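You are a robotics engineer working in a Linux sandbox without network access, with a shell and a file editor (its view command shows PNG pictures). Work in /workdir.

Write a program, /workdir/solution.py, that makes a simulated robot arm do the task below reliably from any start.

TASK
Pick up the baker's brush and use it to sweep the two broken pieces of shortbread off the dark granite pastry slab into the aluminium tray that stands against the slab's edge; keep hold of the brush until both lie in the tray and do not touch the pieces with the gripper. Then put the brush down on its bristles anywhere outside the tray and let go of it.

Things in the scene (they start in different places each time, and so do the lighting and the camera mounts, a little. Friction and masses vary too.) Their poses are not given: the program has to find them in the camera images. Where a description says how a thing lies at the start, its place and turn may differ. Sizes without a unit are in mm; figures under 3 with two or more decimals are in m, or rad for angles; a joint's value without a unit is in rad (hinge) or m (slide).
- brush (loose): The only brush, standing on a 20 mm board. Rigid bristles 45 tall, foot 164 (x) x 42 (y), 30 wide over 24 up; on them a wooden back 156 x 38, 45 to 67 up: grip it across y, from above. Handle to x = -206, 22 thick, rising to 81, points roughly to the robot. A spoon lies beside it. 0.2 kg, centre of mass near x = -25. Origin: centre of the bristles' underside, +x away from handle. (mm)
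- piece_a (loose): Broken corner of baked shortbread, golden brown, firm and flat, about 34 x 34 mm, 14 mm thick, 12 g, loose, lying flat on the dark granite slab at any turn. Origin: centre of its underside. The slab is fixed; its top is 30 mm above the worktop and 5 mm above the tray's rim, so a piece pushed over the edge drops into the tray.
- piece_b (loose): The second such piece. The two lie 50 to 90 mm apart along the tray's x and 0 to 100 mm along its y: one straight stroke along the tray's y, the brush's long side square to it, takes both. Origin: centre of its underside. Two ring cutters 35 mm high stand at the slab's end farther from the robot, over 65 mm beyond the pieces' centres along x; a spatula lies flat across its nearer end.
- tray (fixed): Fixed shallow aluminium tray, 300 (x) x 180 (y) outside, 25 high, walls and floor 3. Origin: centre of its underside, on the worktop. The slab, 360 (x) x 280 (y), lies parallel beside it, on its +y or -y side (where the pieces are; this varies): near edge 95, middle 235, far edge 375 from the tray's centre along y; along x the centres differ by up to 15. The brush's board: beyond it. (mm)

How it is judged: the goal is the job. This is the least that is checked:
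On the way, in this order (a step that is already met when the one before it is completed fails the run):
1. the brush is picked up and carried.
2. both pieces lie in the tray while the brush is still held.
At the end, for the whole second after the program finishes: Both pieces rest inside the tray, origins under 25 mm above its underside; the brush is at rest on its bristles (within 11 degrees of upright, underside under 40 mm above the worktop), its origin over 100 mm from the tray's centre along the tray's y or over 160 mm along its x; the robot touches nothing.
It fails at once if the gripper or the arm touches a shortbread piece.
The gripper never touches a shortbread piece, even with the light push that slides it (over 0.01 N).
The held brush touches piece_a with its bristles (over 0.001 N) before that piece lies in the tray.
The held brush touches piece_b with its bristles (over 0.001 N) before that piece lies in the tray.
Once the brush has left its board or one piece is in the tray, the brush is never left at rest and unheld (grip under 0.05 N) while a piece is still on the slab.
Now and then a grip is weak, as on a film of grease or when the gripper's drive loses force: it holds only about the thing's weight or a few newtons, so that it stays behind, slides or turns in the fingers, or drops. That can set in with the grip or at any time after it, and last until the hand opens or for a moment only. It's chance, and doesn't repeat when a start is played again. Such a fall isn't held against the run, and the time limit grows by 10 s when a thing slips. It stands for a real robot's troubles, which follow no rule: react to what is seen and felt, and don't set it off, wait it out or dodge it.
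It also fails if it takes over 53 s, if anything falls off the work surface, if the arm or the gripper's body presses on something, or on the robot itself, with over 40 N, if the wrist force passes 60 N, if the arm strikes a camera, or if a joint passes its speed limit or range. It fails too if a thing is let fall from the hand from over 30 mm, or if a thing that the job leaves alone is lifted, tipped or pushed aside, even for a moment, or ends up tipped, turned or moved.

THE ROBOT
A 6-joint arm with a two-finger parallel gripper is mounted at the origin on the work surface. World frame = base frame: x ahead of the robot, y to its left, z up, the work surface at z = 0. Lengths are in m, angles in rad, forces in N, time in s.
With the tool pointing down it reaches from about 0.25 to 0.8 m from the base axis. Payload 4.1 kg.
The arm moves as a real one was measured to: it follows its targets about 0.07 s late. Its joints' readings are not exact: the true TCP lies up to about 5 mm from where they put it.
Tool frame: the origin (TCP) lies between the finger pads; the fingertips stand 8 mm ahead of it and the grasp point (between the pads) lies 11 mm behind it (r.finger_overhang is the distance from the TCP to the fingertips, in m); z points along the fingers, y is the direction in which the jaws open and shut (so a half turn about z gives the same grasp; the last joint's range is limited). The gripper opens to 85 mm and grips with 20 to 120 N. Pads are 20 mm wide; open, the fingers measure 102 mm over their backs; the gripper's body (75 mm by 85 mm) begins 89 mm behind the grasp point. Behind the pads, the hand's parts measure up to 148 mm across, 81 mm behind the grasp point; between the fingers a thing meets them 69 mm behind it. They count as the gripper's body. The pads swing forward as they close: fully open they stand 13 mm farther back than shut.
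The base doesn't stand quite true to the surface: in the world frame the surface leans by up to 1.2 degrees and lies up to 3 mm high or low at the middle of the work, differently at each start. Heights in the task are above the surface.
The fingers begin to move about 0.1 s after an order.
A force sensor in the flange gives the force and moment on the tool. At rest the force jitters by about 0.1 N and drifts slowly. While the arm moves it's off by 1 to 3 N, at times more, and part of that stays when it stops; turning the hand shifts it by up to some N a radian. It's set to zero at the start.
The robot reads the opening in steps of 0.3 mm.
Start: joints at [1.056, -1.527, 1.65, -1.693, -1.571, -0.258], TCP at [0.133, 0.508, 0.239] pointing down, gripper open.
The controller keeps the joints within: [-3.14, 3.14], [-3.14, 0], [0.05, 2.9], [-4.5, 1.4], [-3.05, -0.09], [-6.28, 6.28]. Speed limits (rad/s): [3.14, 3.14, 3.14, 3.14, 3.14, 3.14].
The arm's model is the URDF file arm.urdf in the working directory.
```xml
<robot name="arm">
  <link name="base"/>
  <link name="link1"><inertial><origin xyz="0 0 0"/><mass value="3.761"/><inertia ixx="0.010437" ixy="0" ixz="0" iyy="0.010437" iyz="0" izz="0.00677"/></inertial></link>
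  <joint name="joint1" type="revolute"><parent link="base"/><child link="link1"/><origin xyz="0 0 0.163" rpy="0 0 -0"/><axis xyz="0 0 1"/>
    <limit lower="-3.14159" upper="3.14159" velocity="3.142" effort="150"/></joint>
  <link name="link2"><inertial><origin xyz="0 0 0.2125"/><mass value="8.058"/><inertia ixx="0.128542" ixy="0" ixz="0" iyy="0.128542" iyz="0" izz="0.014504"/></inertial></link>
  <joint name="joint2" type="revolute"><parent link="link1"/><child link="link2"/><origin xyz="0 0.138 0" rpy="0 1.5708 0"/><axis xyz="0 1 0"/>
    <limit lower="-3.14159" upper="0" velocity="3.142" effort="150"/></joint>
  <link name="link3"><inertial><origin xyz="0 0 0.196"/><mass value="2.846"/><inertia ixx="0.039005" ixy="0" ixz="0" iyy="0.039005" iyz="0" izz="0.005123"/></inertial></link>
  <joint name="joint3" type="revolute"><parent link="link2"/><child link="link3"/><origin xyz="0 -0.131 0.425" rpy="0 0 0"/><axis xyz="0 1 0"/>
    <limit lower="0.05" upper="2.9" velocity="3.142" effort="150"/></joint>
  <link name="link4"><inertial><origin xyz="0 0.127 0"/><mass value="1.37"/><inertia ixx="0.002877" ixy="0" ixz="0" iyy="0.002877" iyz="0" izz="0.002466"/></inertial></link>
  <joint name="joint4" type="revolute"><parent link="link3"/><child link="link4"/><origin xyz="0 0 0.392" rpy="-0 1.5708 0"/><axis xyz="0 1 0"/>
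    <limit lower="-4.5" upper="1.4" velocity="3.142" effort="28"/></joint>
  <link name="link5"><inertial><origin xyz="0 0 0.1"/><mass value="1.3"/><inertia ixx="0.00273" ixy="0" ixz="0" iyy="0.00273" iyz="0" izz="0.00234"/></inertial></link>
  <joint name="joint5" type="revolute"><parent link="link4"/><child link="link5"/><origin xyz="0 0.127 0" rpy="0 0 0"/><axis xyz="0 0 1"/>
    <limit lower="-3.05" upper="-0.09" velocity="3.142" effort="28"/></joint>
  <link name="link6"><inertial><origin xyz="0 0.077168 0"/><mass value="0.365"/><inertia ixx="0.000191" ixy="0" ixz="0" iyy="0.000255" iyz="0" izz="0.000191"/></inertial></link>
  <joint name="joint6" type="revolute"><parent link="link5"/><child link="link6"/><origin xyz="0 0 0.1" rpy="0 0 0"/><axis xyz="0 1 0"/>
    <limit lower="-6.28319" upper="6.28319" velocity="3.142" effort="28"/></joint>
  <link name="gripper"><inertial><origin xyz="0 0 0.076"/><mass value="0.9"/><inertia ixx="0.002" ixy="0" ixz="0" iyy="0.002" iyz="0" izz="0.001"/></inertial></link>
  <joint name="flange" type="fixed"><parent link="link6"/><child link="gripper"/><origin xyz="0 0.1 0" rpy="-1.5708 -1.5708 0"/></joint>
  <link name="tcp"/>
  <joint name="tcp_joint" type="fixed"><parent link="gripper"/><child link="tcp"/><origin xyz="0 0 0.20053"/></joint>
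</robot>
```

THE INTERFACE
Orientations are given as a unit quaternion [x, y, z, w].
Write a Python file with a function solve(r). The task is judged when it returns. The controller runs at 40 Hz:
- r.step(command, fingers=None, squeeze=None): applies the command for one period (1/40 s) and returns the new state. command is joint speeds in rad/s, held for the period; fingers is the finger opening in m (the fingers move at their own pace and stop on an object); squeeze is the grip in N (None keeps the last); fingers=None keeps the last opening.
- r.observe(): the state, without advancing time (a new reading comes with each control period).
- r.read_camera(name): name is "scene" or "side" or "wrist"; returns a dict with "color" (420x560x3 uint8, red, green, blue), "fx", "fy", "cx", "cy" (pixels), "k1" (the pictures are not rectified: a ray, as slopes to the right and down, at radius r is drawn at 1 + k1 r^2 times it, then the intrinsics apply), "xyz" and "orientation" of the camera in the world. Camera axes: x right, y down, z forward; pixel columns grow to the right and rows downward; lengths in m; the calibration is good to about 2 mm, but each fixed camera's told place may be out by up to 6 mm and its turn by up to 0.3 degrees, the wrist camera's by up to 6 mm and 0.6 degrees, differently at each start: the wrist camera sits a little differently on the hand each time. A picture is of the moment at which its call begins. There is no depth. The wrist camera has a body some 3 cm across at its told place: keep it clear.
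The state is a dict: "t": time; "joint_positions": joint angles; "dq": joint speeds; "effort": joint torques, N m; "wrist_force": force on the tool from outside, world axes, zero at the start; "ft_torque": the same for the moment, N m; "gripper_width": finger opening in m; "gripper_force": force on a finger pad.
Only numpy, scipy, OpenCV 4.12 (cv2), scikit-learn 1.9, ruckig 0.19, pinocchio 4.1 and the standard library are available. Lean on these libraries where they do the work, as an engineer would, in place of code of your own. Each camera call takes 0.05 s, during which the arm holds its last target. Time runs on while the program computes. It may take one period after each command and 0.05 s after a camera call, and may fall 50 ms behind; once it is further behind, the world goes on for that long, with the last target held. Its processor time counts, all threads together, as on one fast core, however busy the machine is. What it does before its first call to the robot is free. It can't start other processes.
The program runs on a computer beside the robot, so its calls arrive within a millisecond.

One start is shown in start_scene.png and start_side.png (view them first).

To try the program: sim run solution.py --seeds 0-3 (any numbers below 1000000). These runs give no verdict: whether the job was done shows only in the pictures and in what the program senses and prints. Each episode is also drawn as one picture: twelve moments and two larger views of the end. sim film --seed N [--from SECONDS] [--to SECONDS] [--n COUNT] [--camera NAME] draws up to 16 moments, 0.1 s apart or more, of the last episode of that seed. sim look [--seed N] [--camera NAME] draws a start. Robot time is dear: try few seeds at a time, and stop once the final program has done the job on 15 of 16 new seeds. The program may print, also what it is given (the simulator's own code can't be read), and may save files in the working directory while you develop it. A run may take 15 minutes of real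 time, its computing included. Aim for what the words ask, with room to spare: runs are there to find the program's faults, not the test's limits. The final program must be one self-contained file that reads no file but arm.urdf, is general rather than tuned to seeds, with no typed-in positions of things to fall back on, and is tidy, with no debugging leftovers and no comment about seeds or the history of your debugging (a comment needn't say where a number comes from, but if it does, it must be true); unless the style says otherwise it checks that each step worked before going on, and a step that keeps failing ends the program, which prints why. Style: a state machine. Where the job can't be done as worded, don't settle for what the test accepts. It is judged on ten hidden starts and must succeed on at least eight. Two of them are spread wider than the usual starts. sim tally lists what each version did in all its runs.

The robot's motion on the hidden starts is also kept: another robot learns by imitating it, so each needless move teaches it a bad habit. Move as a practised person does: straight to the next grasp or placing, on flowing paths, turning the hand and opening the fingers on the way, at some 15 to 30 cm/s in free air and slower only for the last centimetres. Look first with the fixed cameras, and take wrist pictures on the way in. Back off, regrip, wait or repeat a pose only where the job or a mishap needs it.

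View /workdir/start_scene.png

View /workdir/start_side.png

```bash
cd /workdir; ls -la; sim --help; sim run --help; sim look --help; sim film --help; nproc; which python python3; python3 -c "import cv2,pinocchio,ruckig,matplotlib"
```

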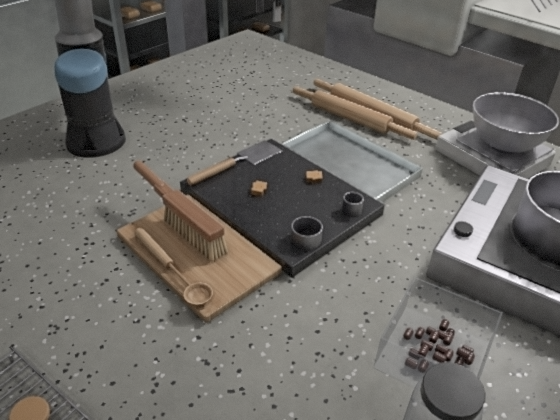

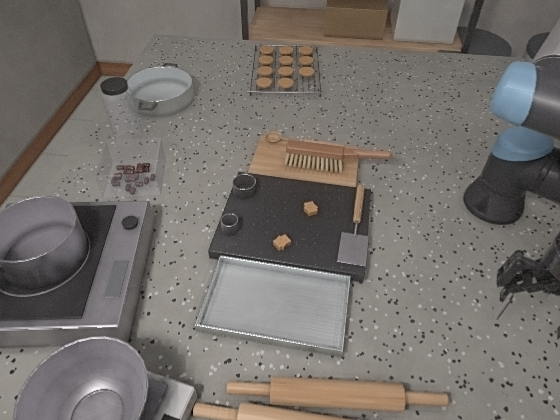

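```text
total 688
drwxr-xr-x  3 agent agent   4096 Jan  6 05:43 .
drwxr-xr-x 23 root  root    4096 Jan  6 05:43 ..
-rw-r--r--  1 agent agent   2854 Jan  1  1970 arm.urdf
drwxr-xr-x  2 agent agent   4096 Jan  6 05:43 pics
-rw-r--r--  1 agent agent 336906 Jan  1  1970 start_scene.png
-rw-r--r--  1 agent agent 344983 Jan  1  1970 start_side.png
usage: sim [-h] {run,look,film,tally} ...

positional arguments:
  {run,look,film,tally}

options:
  -h, --help            show this help message and exit
usage: sim run [-h] [--seeds SEEDS] [--film] program

positional arguments:
  program

options:
  -h, --help     show this help message and exit
  --seeds SEEDS
  --film
usage: sim look [-h] [--seed SEED] [--camera CAMERA]

options:
  -h, --help       show this help message and exit
  --seed SEED
  --camera CAMERA
usage: sim film [-h] [--seed SEED] [--from START] [--to STOP] [--n N]
                [--camera CAMERA]

options:
  -h, --help       show this help message and exit
  --seed SEED
  --from START
  --to STOP
  --n N
  --camera CAMERA
4
/bin/python
/bin/python3
Traceback (most recent call last):
  File "<string>", line 1, in <module>
    import cv2,pinocchio,ruckig,matplotlib
ModuleNotFoundError: No module named 'matplotlib'
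```

```bash
cd /workdir; for s in 1 2 3; do sim look --seed $s; done; sim look --seed 1 --camera wrist; ls pics; sim tally
```

```text
picture: /workdir/pics/look_1.png
picture: /workdir/pics/look_2.png
picture: /workdir/pics/look_3.png
picture: /workdir/pics/look_4.png
look_1.png
look_2.png
look_3.png
look_4.png
no runs yet
```

View /workdir/pics/look_1.png

View /workdir/pics/look_2.png

View /workdir/pics/look_4.png

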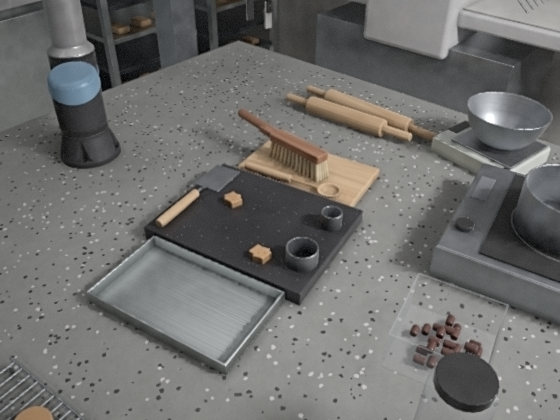

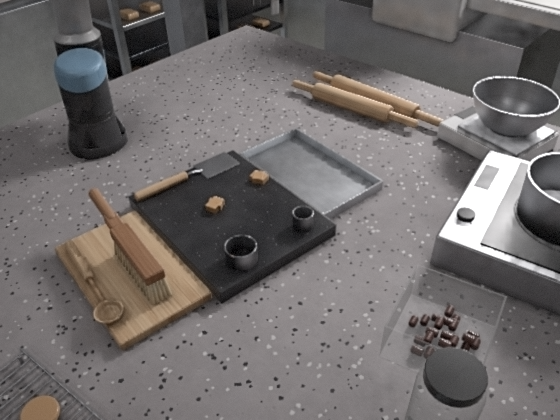

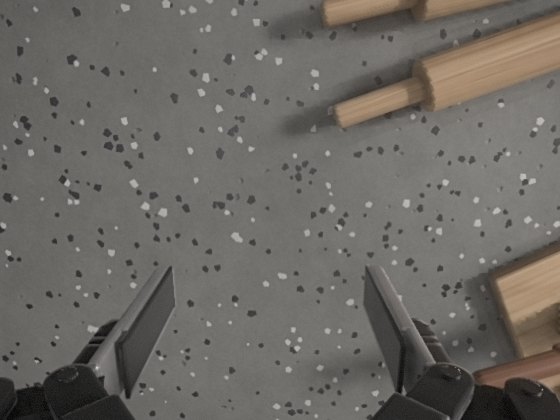

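```bash
cd /workdir; mkdir -p dev/cap; cat > dev/capture.py <<'E'
import pickle, os, glob
def solve(r):
    d={n:r.read_camera(n) for n in ("scene","side","wrist")}
    d["state"]=r.observe()
    k=len(glob.glob("/workdir/dev/cap/*.pkl"))
    import hashlib
    h=hashlib.md5(d["scene"]["color"].tobytes()).hexdigest()[:6]
    pickle.dump(d,open(f"/workdir/dev/cap/{h}.pkl","wb"))
    print("saved",h, r.finger_overhang)
    for n in ("scene","side","wrist"): print(n,{k:v for k,v in d[n].items() if k!="color"})
    print(d["state"])
E
time sim run dev/capture.py --seeds 0-1; ls dev/cap pics
```

```text
seed 0: ran (1.45 s)
  peaks (forces smoothed over 0.04 s; joint_speed as a share of its limit): {'wrist_N': 0.03, 'joint_speed': 0.0}
  printed:
    saved 99db99 0.008
    scene {'fx': 522.1810541752867, 'fy': 522.1810541752867, 'cx': 278.2282404813247, 'cy': 208.92929865825434, 'k1': -0.06732088147689436, 'xyz': array([ 1.11134666, -0.54465316,  0.72569119]), 'orientation': array([ 0.84249034,  0.32307161, -0.14984267, -0.40420531])}
    side {'fx': 450.95568811535725, 'fy': 450.95568811535725, 'cx': 284.45508092821956, 'cy': 201.30755788311075, 'k1': -0.004789277421252437, 'xyz': array([0.46541102, 0.89979058, 0.83180571]), 'orientation': array([-0.06713574,  0.9149783 , -0.39731544,  0.02116486])}
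    wrist {'fx': 422.99309820588905, 'fy': 422.99309820588905, 'cx': 284.3504886888782, 'cy': 210.08484938351688, 'k1': -0.033203331601847005, 'xyz': array([0.15774018, 0.58508033, 0.42031566]), 'orientation': array([ 0.98243984, -0.12694875, -0.01787351,  0.13556001])}
    {'t': 0.15, 'joint_positions': array([ 1.055904, -1.527096,  1.649604, -1.6932  , -1.5708  , -0.258096]), 'dq': array([-6.01554419e-04, -2.17429047e-04, -1.00009285e-03,  4.41022999e-04,
           -7.17681658e-04, -1.86850578e-06]), 'effort': array([-2.94880922e-03, -2.51956808e+01, -2.29240240e+01, -2.48151963e+00,
            7.45654853e-03,  1.81486030e-02]), 'wrist_force': array([-0.02230433,  0.09510842, -0.03835341]), 'ft_torque': array([-0.00052293,  0.00484375, -0.00502983]), 'gripper_force': 0.0, 'gripper_width': 0.08553999999999999}
seed 1: ran (1.45 s)
  peaks (forces smoothed over 0.04 s; joint_speed as a share of its limit): {'wrist_N': 0.02, 'joint_speed': 0.0}
  printed:
    saved 6bee41 0.008
    scene {'fx': 522.1810541752867, 'fy': 522.1810541752867, 'cx': 278.2282404813247, 'cy': 208.92929865825434, 'k1': -0.06732088147689436, 'xyz': array([ 1.12525693, -0.55719707,  0.68310232]), 'orientation': array([ 0.83804832,  0.31023248, -0.15878977, -0.41978165])}
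    side {'fx': 450.95568811535725, 'fy': 450.95568811535725, 'cx': 284.45508092821956, 'cy': 201.30755788311075, 'k1': -0.004789277421252437, 'xyz': array([0.47851687, 0.92424303, 0.83480862]), 'orientation': array([-0.04915994,  0.91547311, -0.39882064,  0.02084189])}
    wrist {'fx': 422.99309820588905, 'fy': 422.99309820588905, 'cx': 284.3504886888782, 'cy': 210.08484938351688, 'k1': -0.033203331601847005, 'xyz': array([0.15774364, 0.58507885, 0.42030994]), 'orientation': array([ 0.98243983, -0.12694874, -0.0178735 ,  0.13556011])}
    {'t': 0.15, 'joint_positions': array([ 1.055892, -1.527108,  1.649604, -1.6932  , -1.5708  , -0.258096]), 'dq': array([-1.85888747e-04,  3.32673043e-05,  3.28324308e-04, -3.38658730e-04,
            2.16347275e-04,  3.54484602e-05]), 'effort': array([-4.85712900e-01, -2.44035015e+01, -2.29728993e+01, -2.50572789e+00,
           -1.26968333e-02, -1.85627708e-02]), 'wrist_force': array([ 0.06989585, -0.01397142,  0.0036674 ]), 'ft_torque': array([-0.00200856, -0.0030123 ,  0.00716761]), 'gripper_force': 0.0, 'gripper_width': 0.08553999999999999}
2 run
dev/cap:
6bee41.pkl
99db99.pkl

pics:
look_1.png
look_2.png
look_3.png
look_4.png

real	0m3.709s
user	0m0.040s
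sys	0m0.004s
```

```bash
cd /workdir; sim run dev/capture.py --seeds 2-19 | grep -E "seed|saved" | paste - - > dev/capmap.txt; cat dev/capmap.txt
cat > dev/prep.py <<'E'
import os,re,pickle,cv2,numpy as np
m={0:'99db99',1:'6bee41'}
for l in open('/workdir/dev/capmap.txt'):
    m[int(re.search(r'seed (\d+)',l)[1])]=l.split('saved')[1].split()[0]
for s,h in m.items():
    if os.path.exists(f'/workdir/dev/cap/{h}.pkl'): os.rename(f'/workdir/dev/cap/{h}.pkl',f'/workdir/dev/cap/s{s}.pkl')
E
python dev/prep.py
cat > dev/util.py <<'E'
import pickle,cv2,numpy as np
def load(s): return pickle.load(open(f'/workdir/dev/cap/s{s}.pkl','rb'))
def sheet(ims,cols,path):
    ims=list(ims)
    while len(ims)%cols: ims.append(np.zeros_like(ims[0]))
    cv2.imwrite(path,np.vstack([np.hstack(ims[i:i+cols]) for i in range(0,len(ims),cols)])[...,::-1])
E
cd dev; python -c "
from util import *
sheet([load(s)['scene']['color'] for s in range(4,16)],4,'a.png')
sheet([load(s)['side']['color'] for s in range(4,16)],4,'b.png')"
```

View /workdir/dev/a.png

View /workdir/dev/b.png

```text
seed 2: ran (1.45 s)	    saved 280510 0.008
seed 3: ran (1.45 s)	    saved e633b7 0.008
seed 4: ran (1.45 s)	    saved fee181 0.008
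seed 5: ran (1.45 s)	    saved 8845e1 0.008
seed 6: ran (1.45 s)	    saved 29bac5 0.008
seed 7: ran (1.45 s)	    saved d510b1 0.008
seed 8: ran (1.45 s)	    saved 7bea64 0.008
seed 9: ran (1.45 s)	    saved 037dc0 0.008
seed 10: ran (1.45 s)	    saved d597f2 0.008
seed 11: ran (1.45 s)	    saved 39ff33 0.008
seed 12: ran (1.45 s)	    saved ace8c7 0.008
seed 13: ran (1.45 s)	    saved f6d5eb 0.008
seed 14: ran (1.45 s)	    saved 169fbb 0.008
seed 15: ran (1.45 s)	    saved 816034 0.008
seed 16: ran (1.45 s)	    saved d447df 0.008
seed 17: ran (1.45 s)	    saved 8c750e 0.008
seed 18: ran (1.45 s)	    saved 26ff27 0.008
seed 19: ran (1.45 s)	    saved c45196 0.008
```

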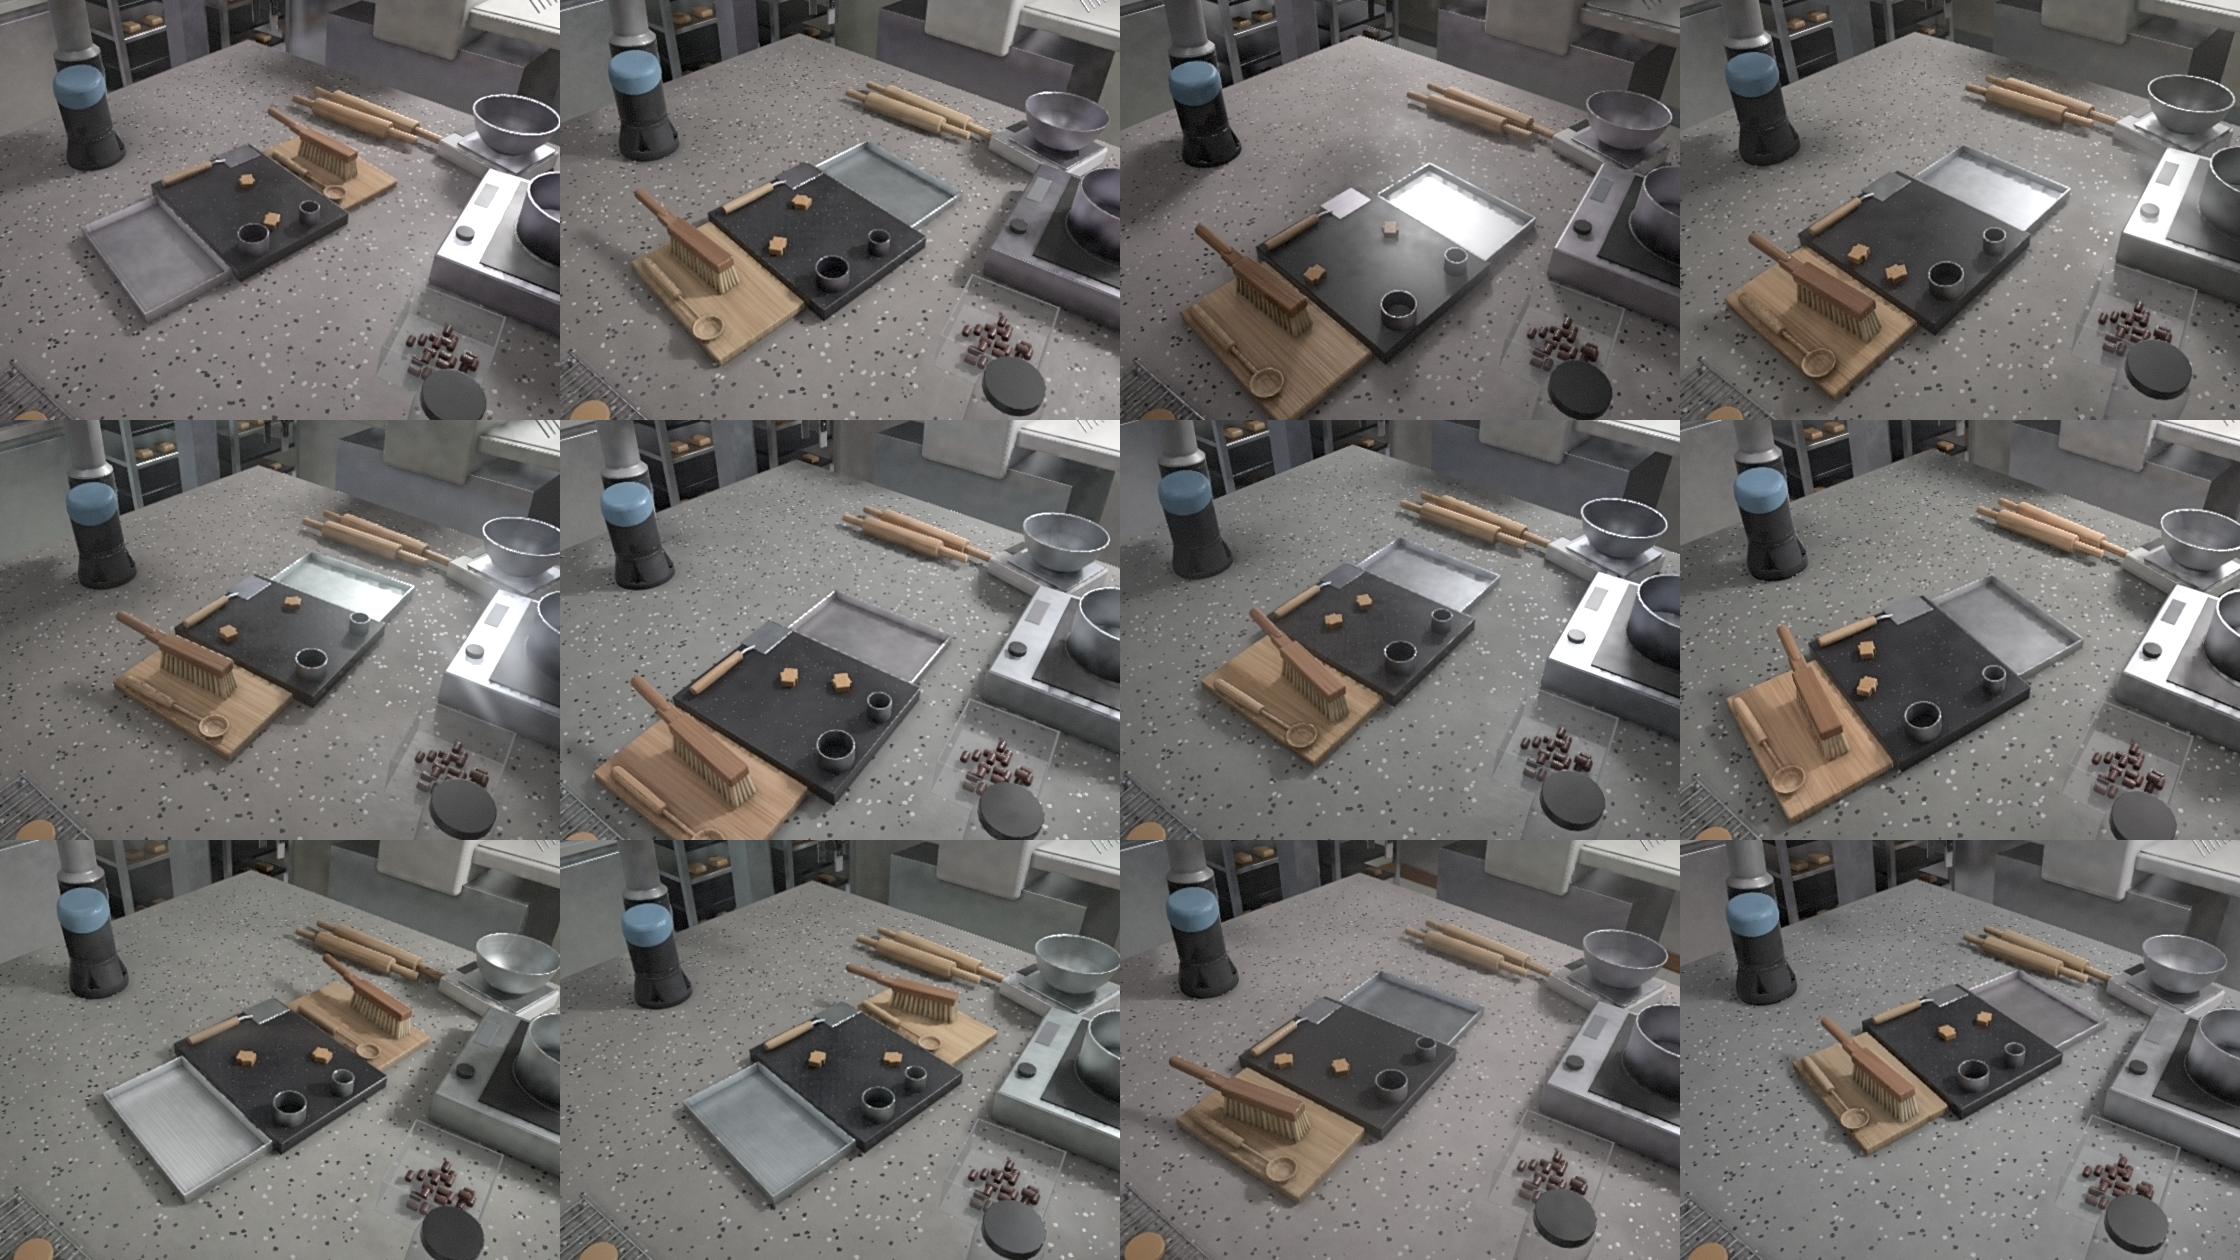

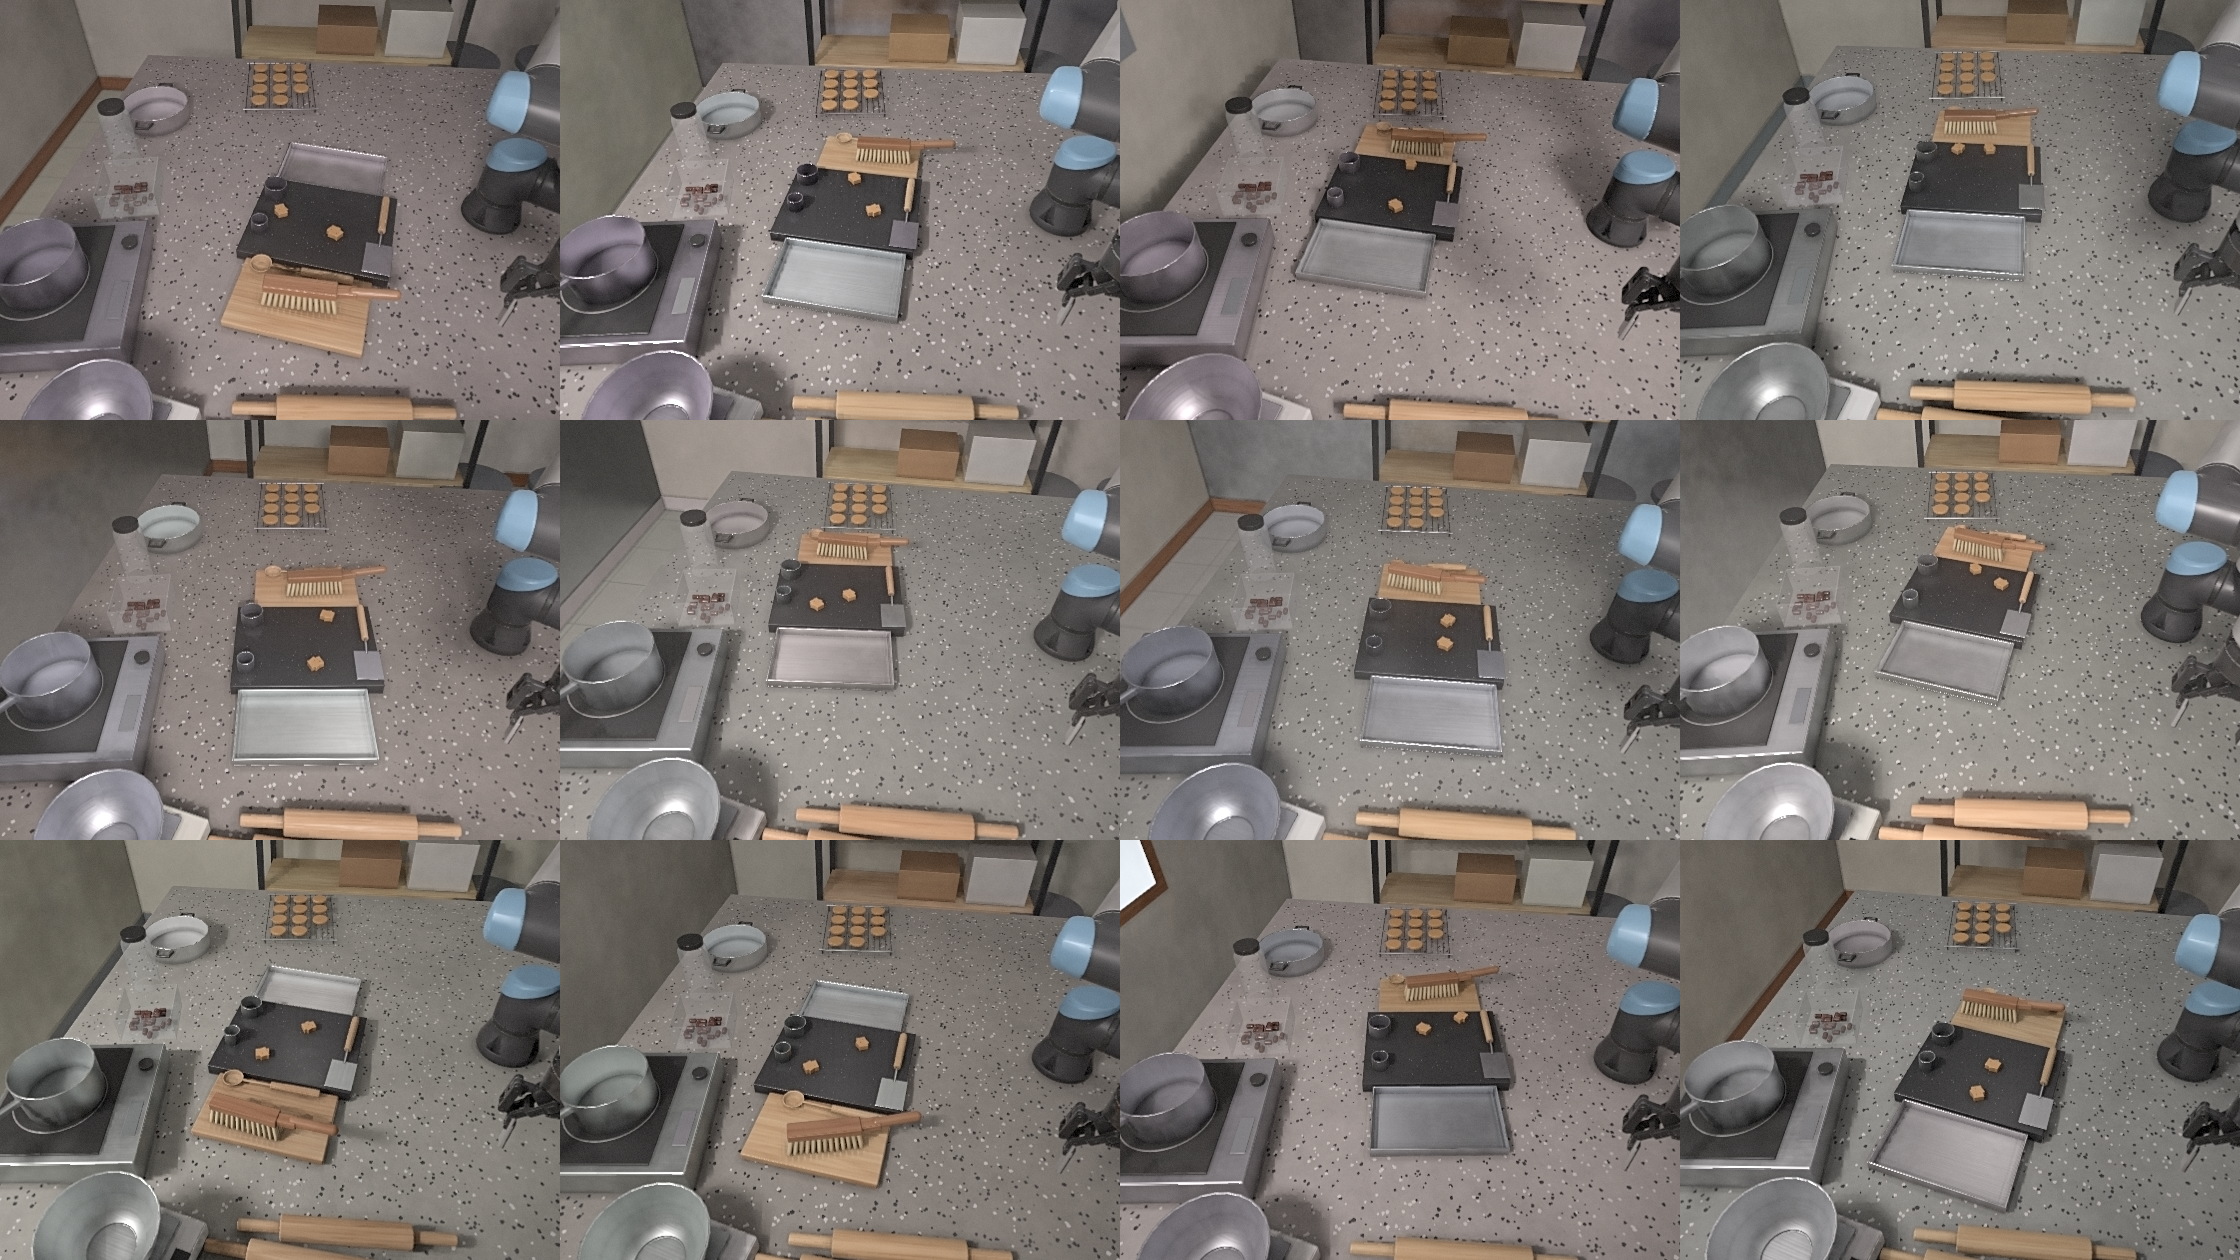

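```bash
cd /workdir/dev; cat >> util.py <<'E'
from scipy.spatial.transform import Rotation as Rot
def project(c,P):
    R=Rot.from_quat(c['orientation']).as_matrix()
    p=(np.asarray(P)-c['xyz'])@R
    s=p[...,:2]/p[...,2:]
    s=s*(1+c['k1']*(s**2).sum(-1,keepdims=True))
    return s*[c['fx'],c['fy']]+[c['cx'],c['cy']]
def ortho(c,z,x0=0.15,x1=0.85,y0=-0.55,y1=0.55,res=0.001):
    X,Y=np.meshgrid(np.arange(x0,x1,res),np.arange(y1,y0,-res))
    uv=project(c,np.dstack([X,Y,np.full_like(X,z)])).astype(np.float32)
    return cv2.remap(c['color'],uv[...,0],uv[...,1],cv2.INTER_CUBIC)
E
python -c "
from util import *
ims=[]
for s in (4,6,14):
  d=load(s); ims+=[ortho(d[n],0.03) for n in ('scene','side')]
sheet([ims[i] for i in (0,2,4,1,3,5)],3,'a.png')
sheet([cv2.resize(load(s)[n]['color'][y:y+200,x:x+280],None,fx=3.5,fy=3.5,interpolation=cv2.INTER_CUBIC) for s,n,x,y in ((6,'scene',40,200),(6,'side',150,100),(4,'scene',200,80),(4,'side',180,180))],2,'b.png')"
```

View /workdir/dev/a.png

View /workdir/dev/b.png

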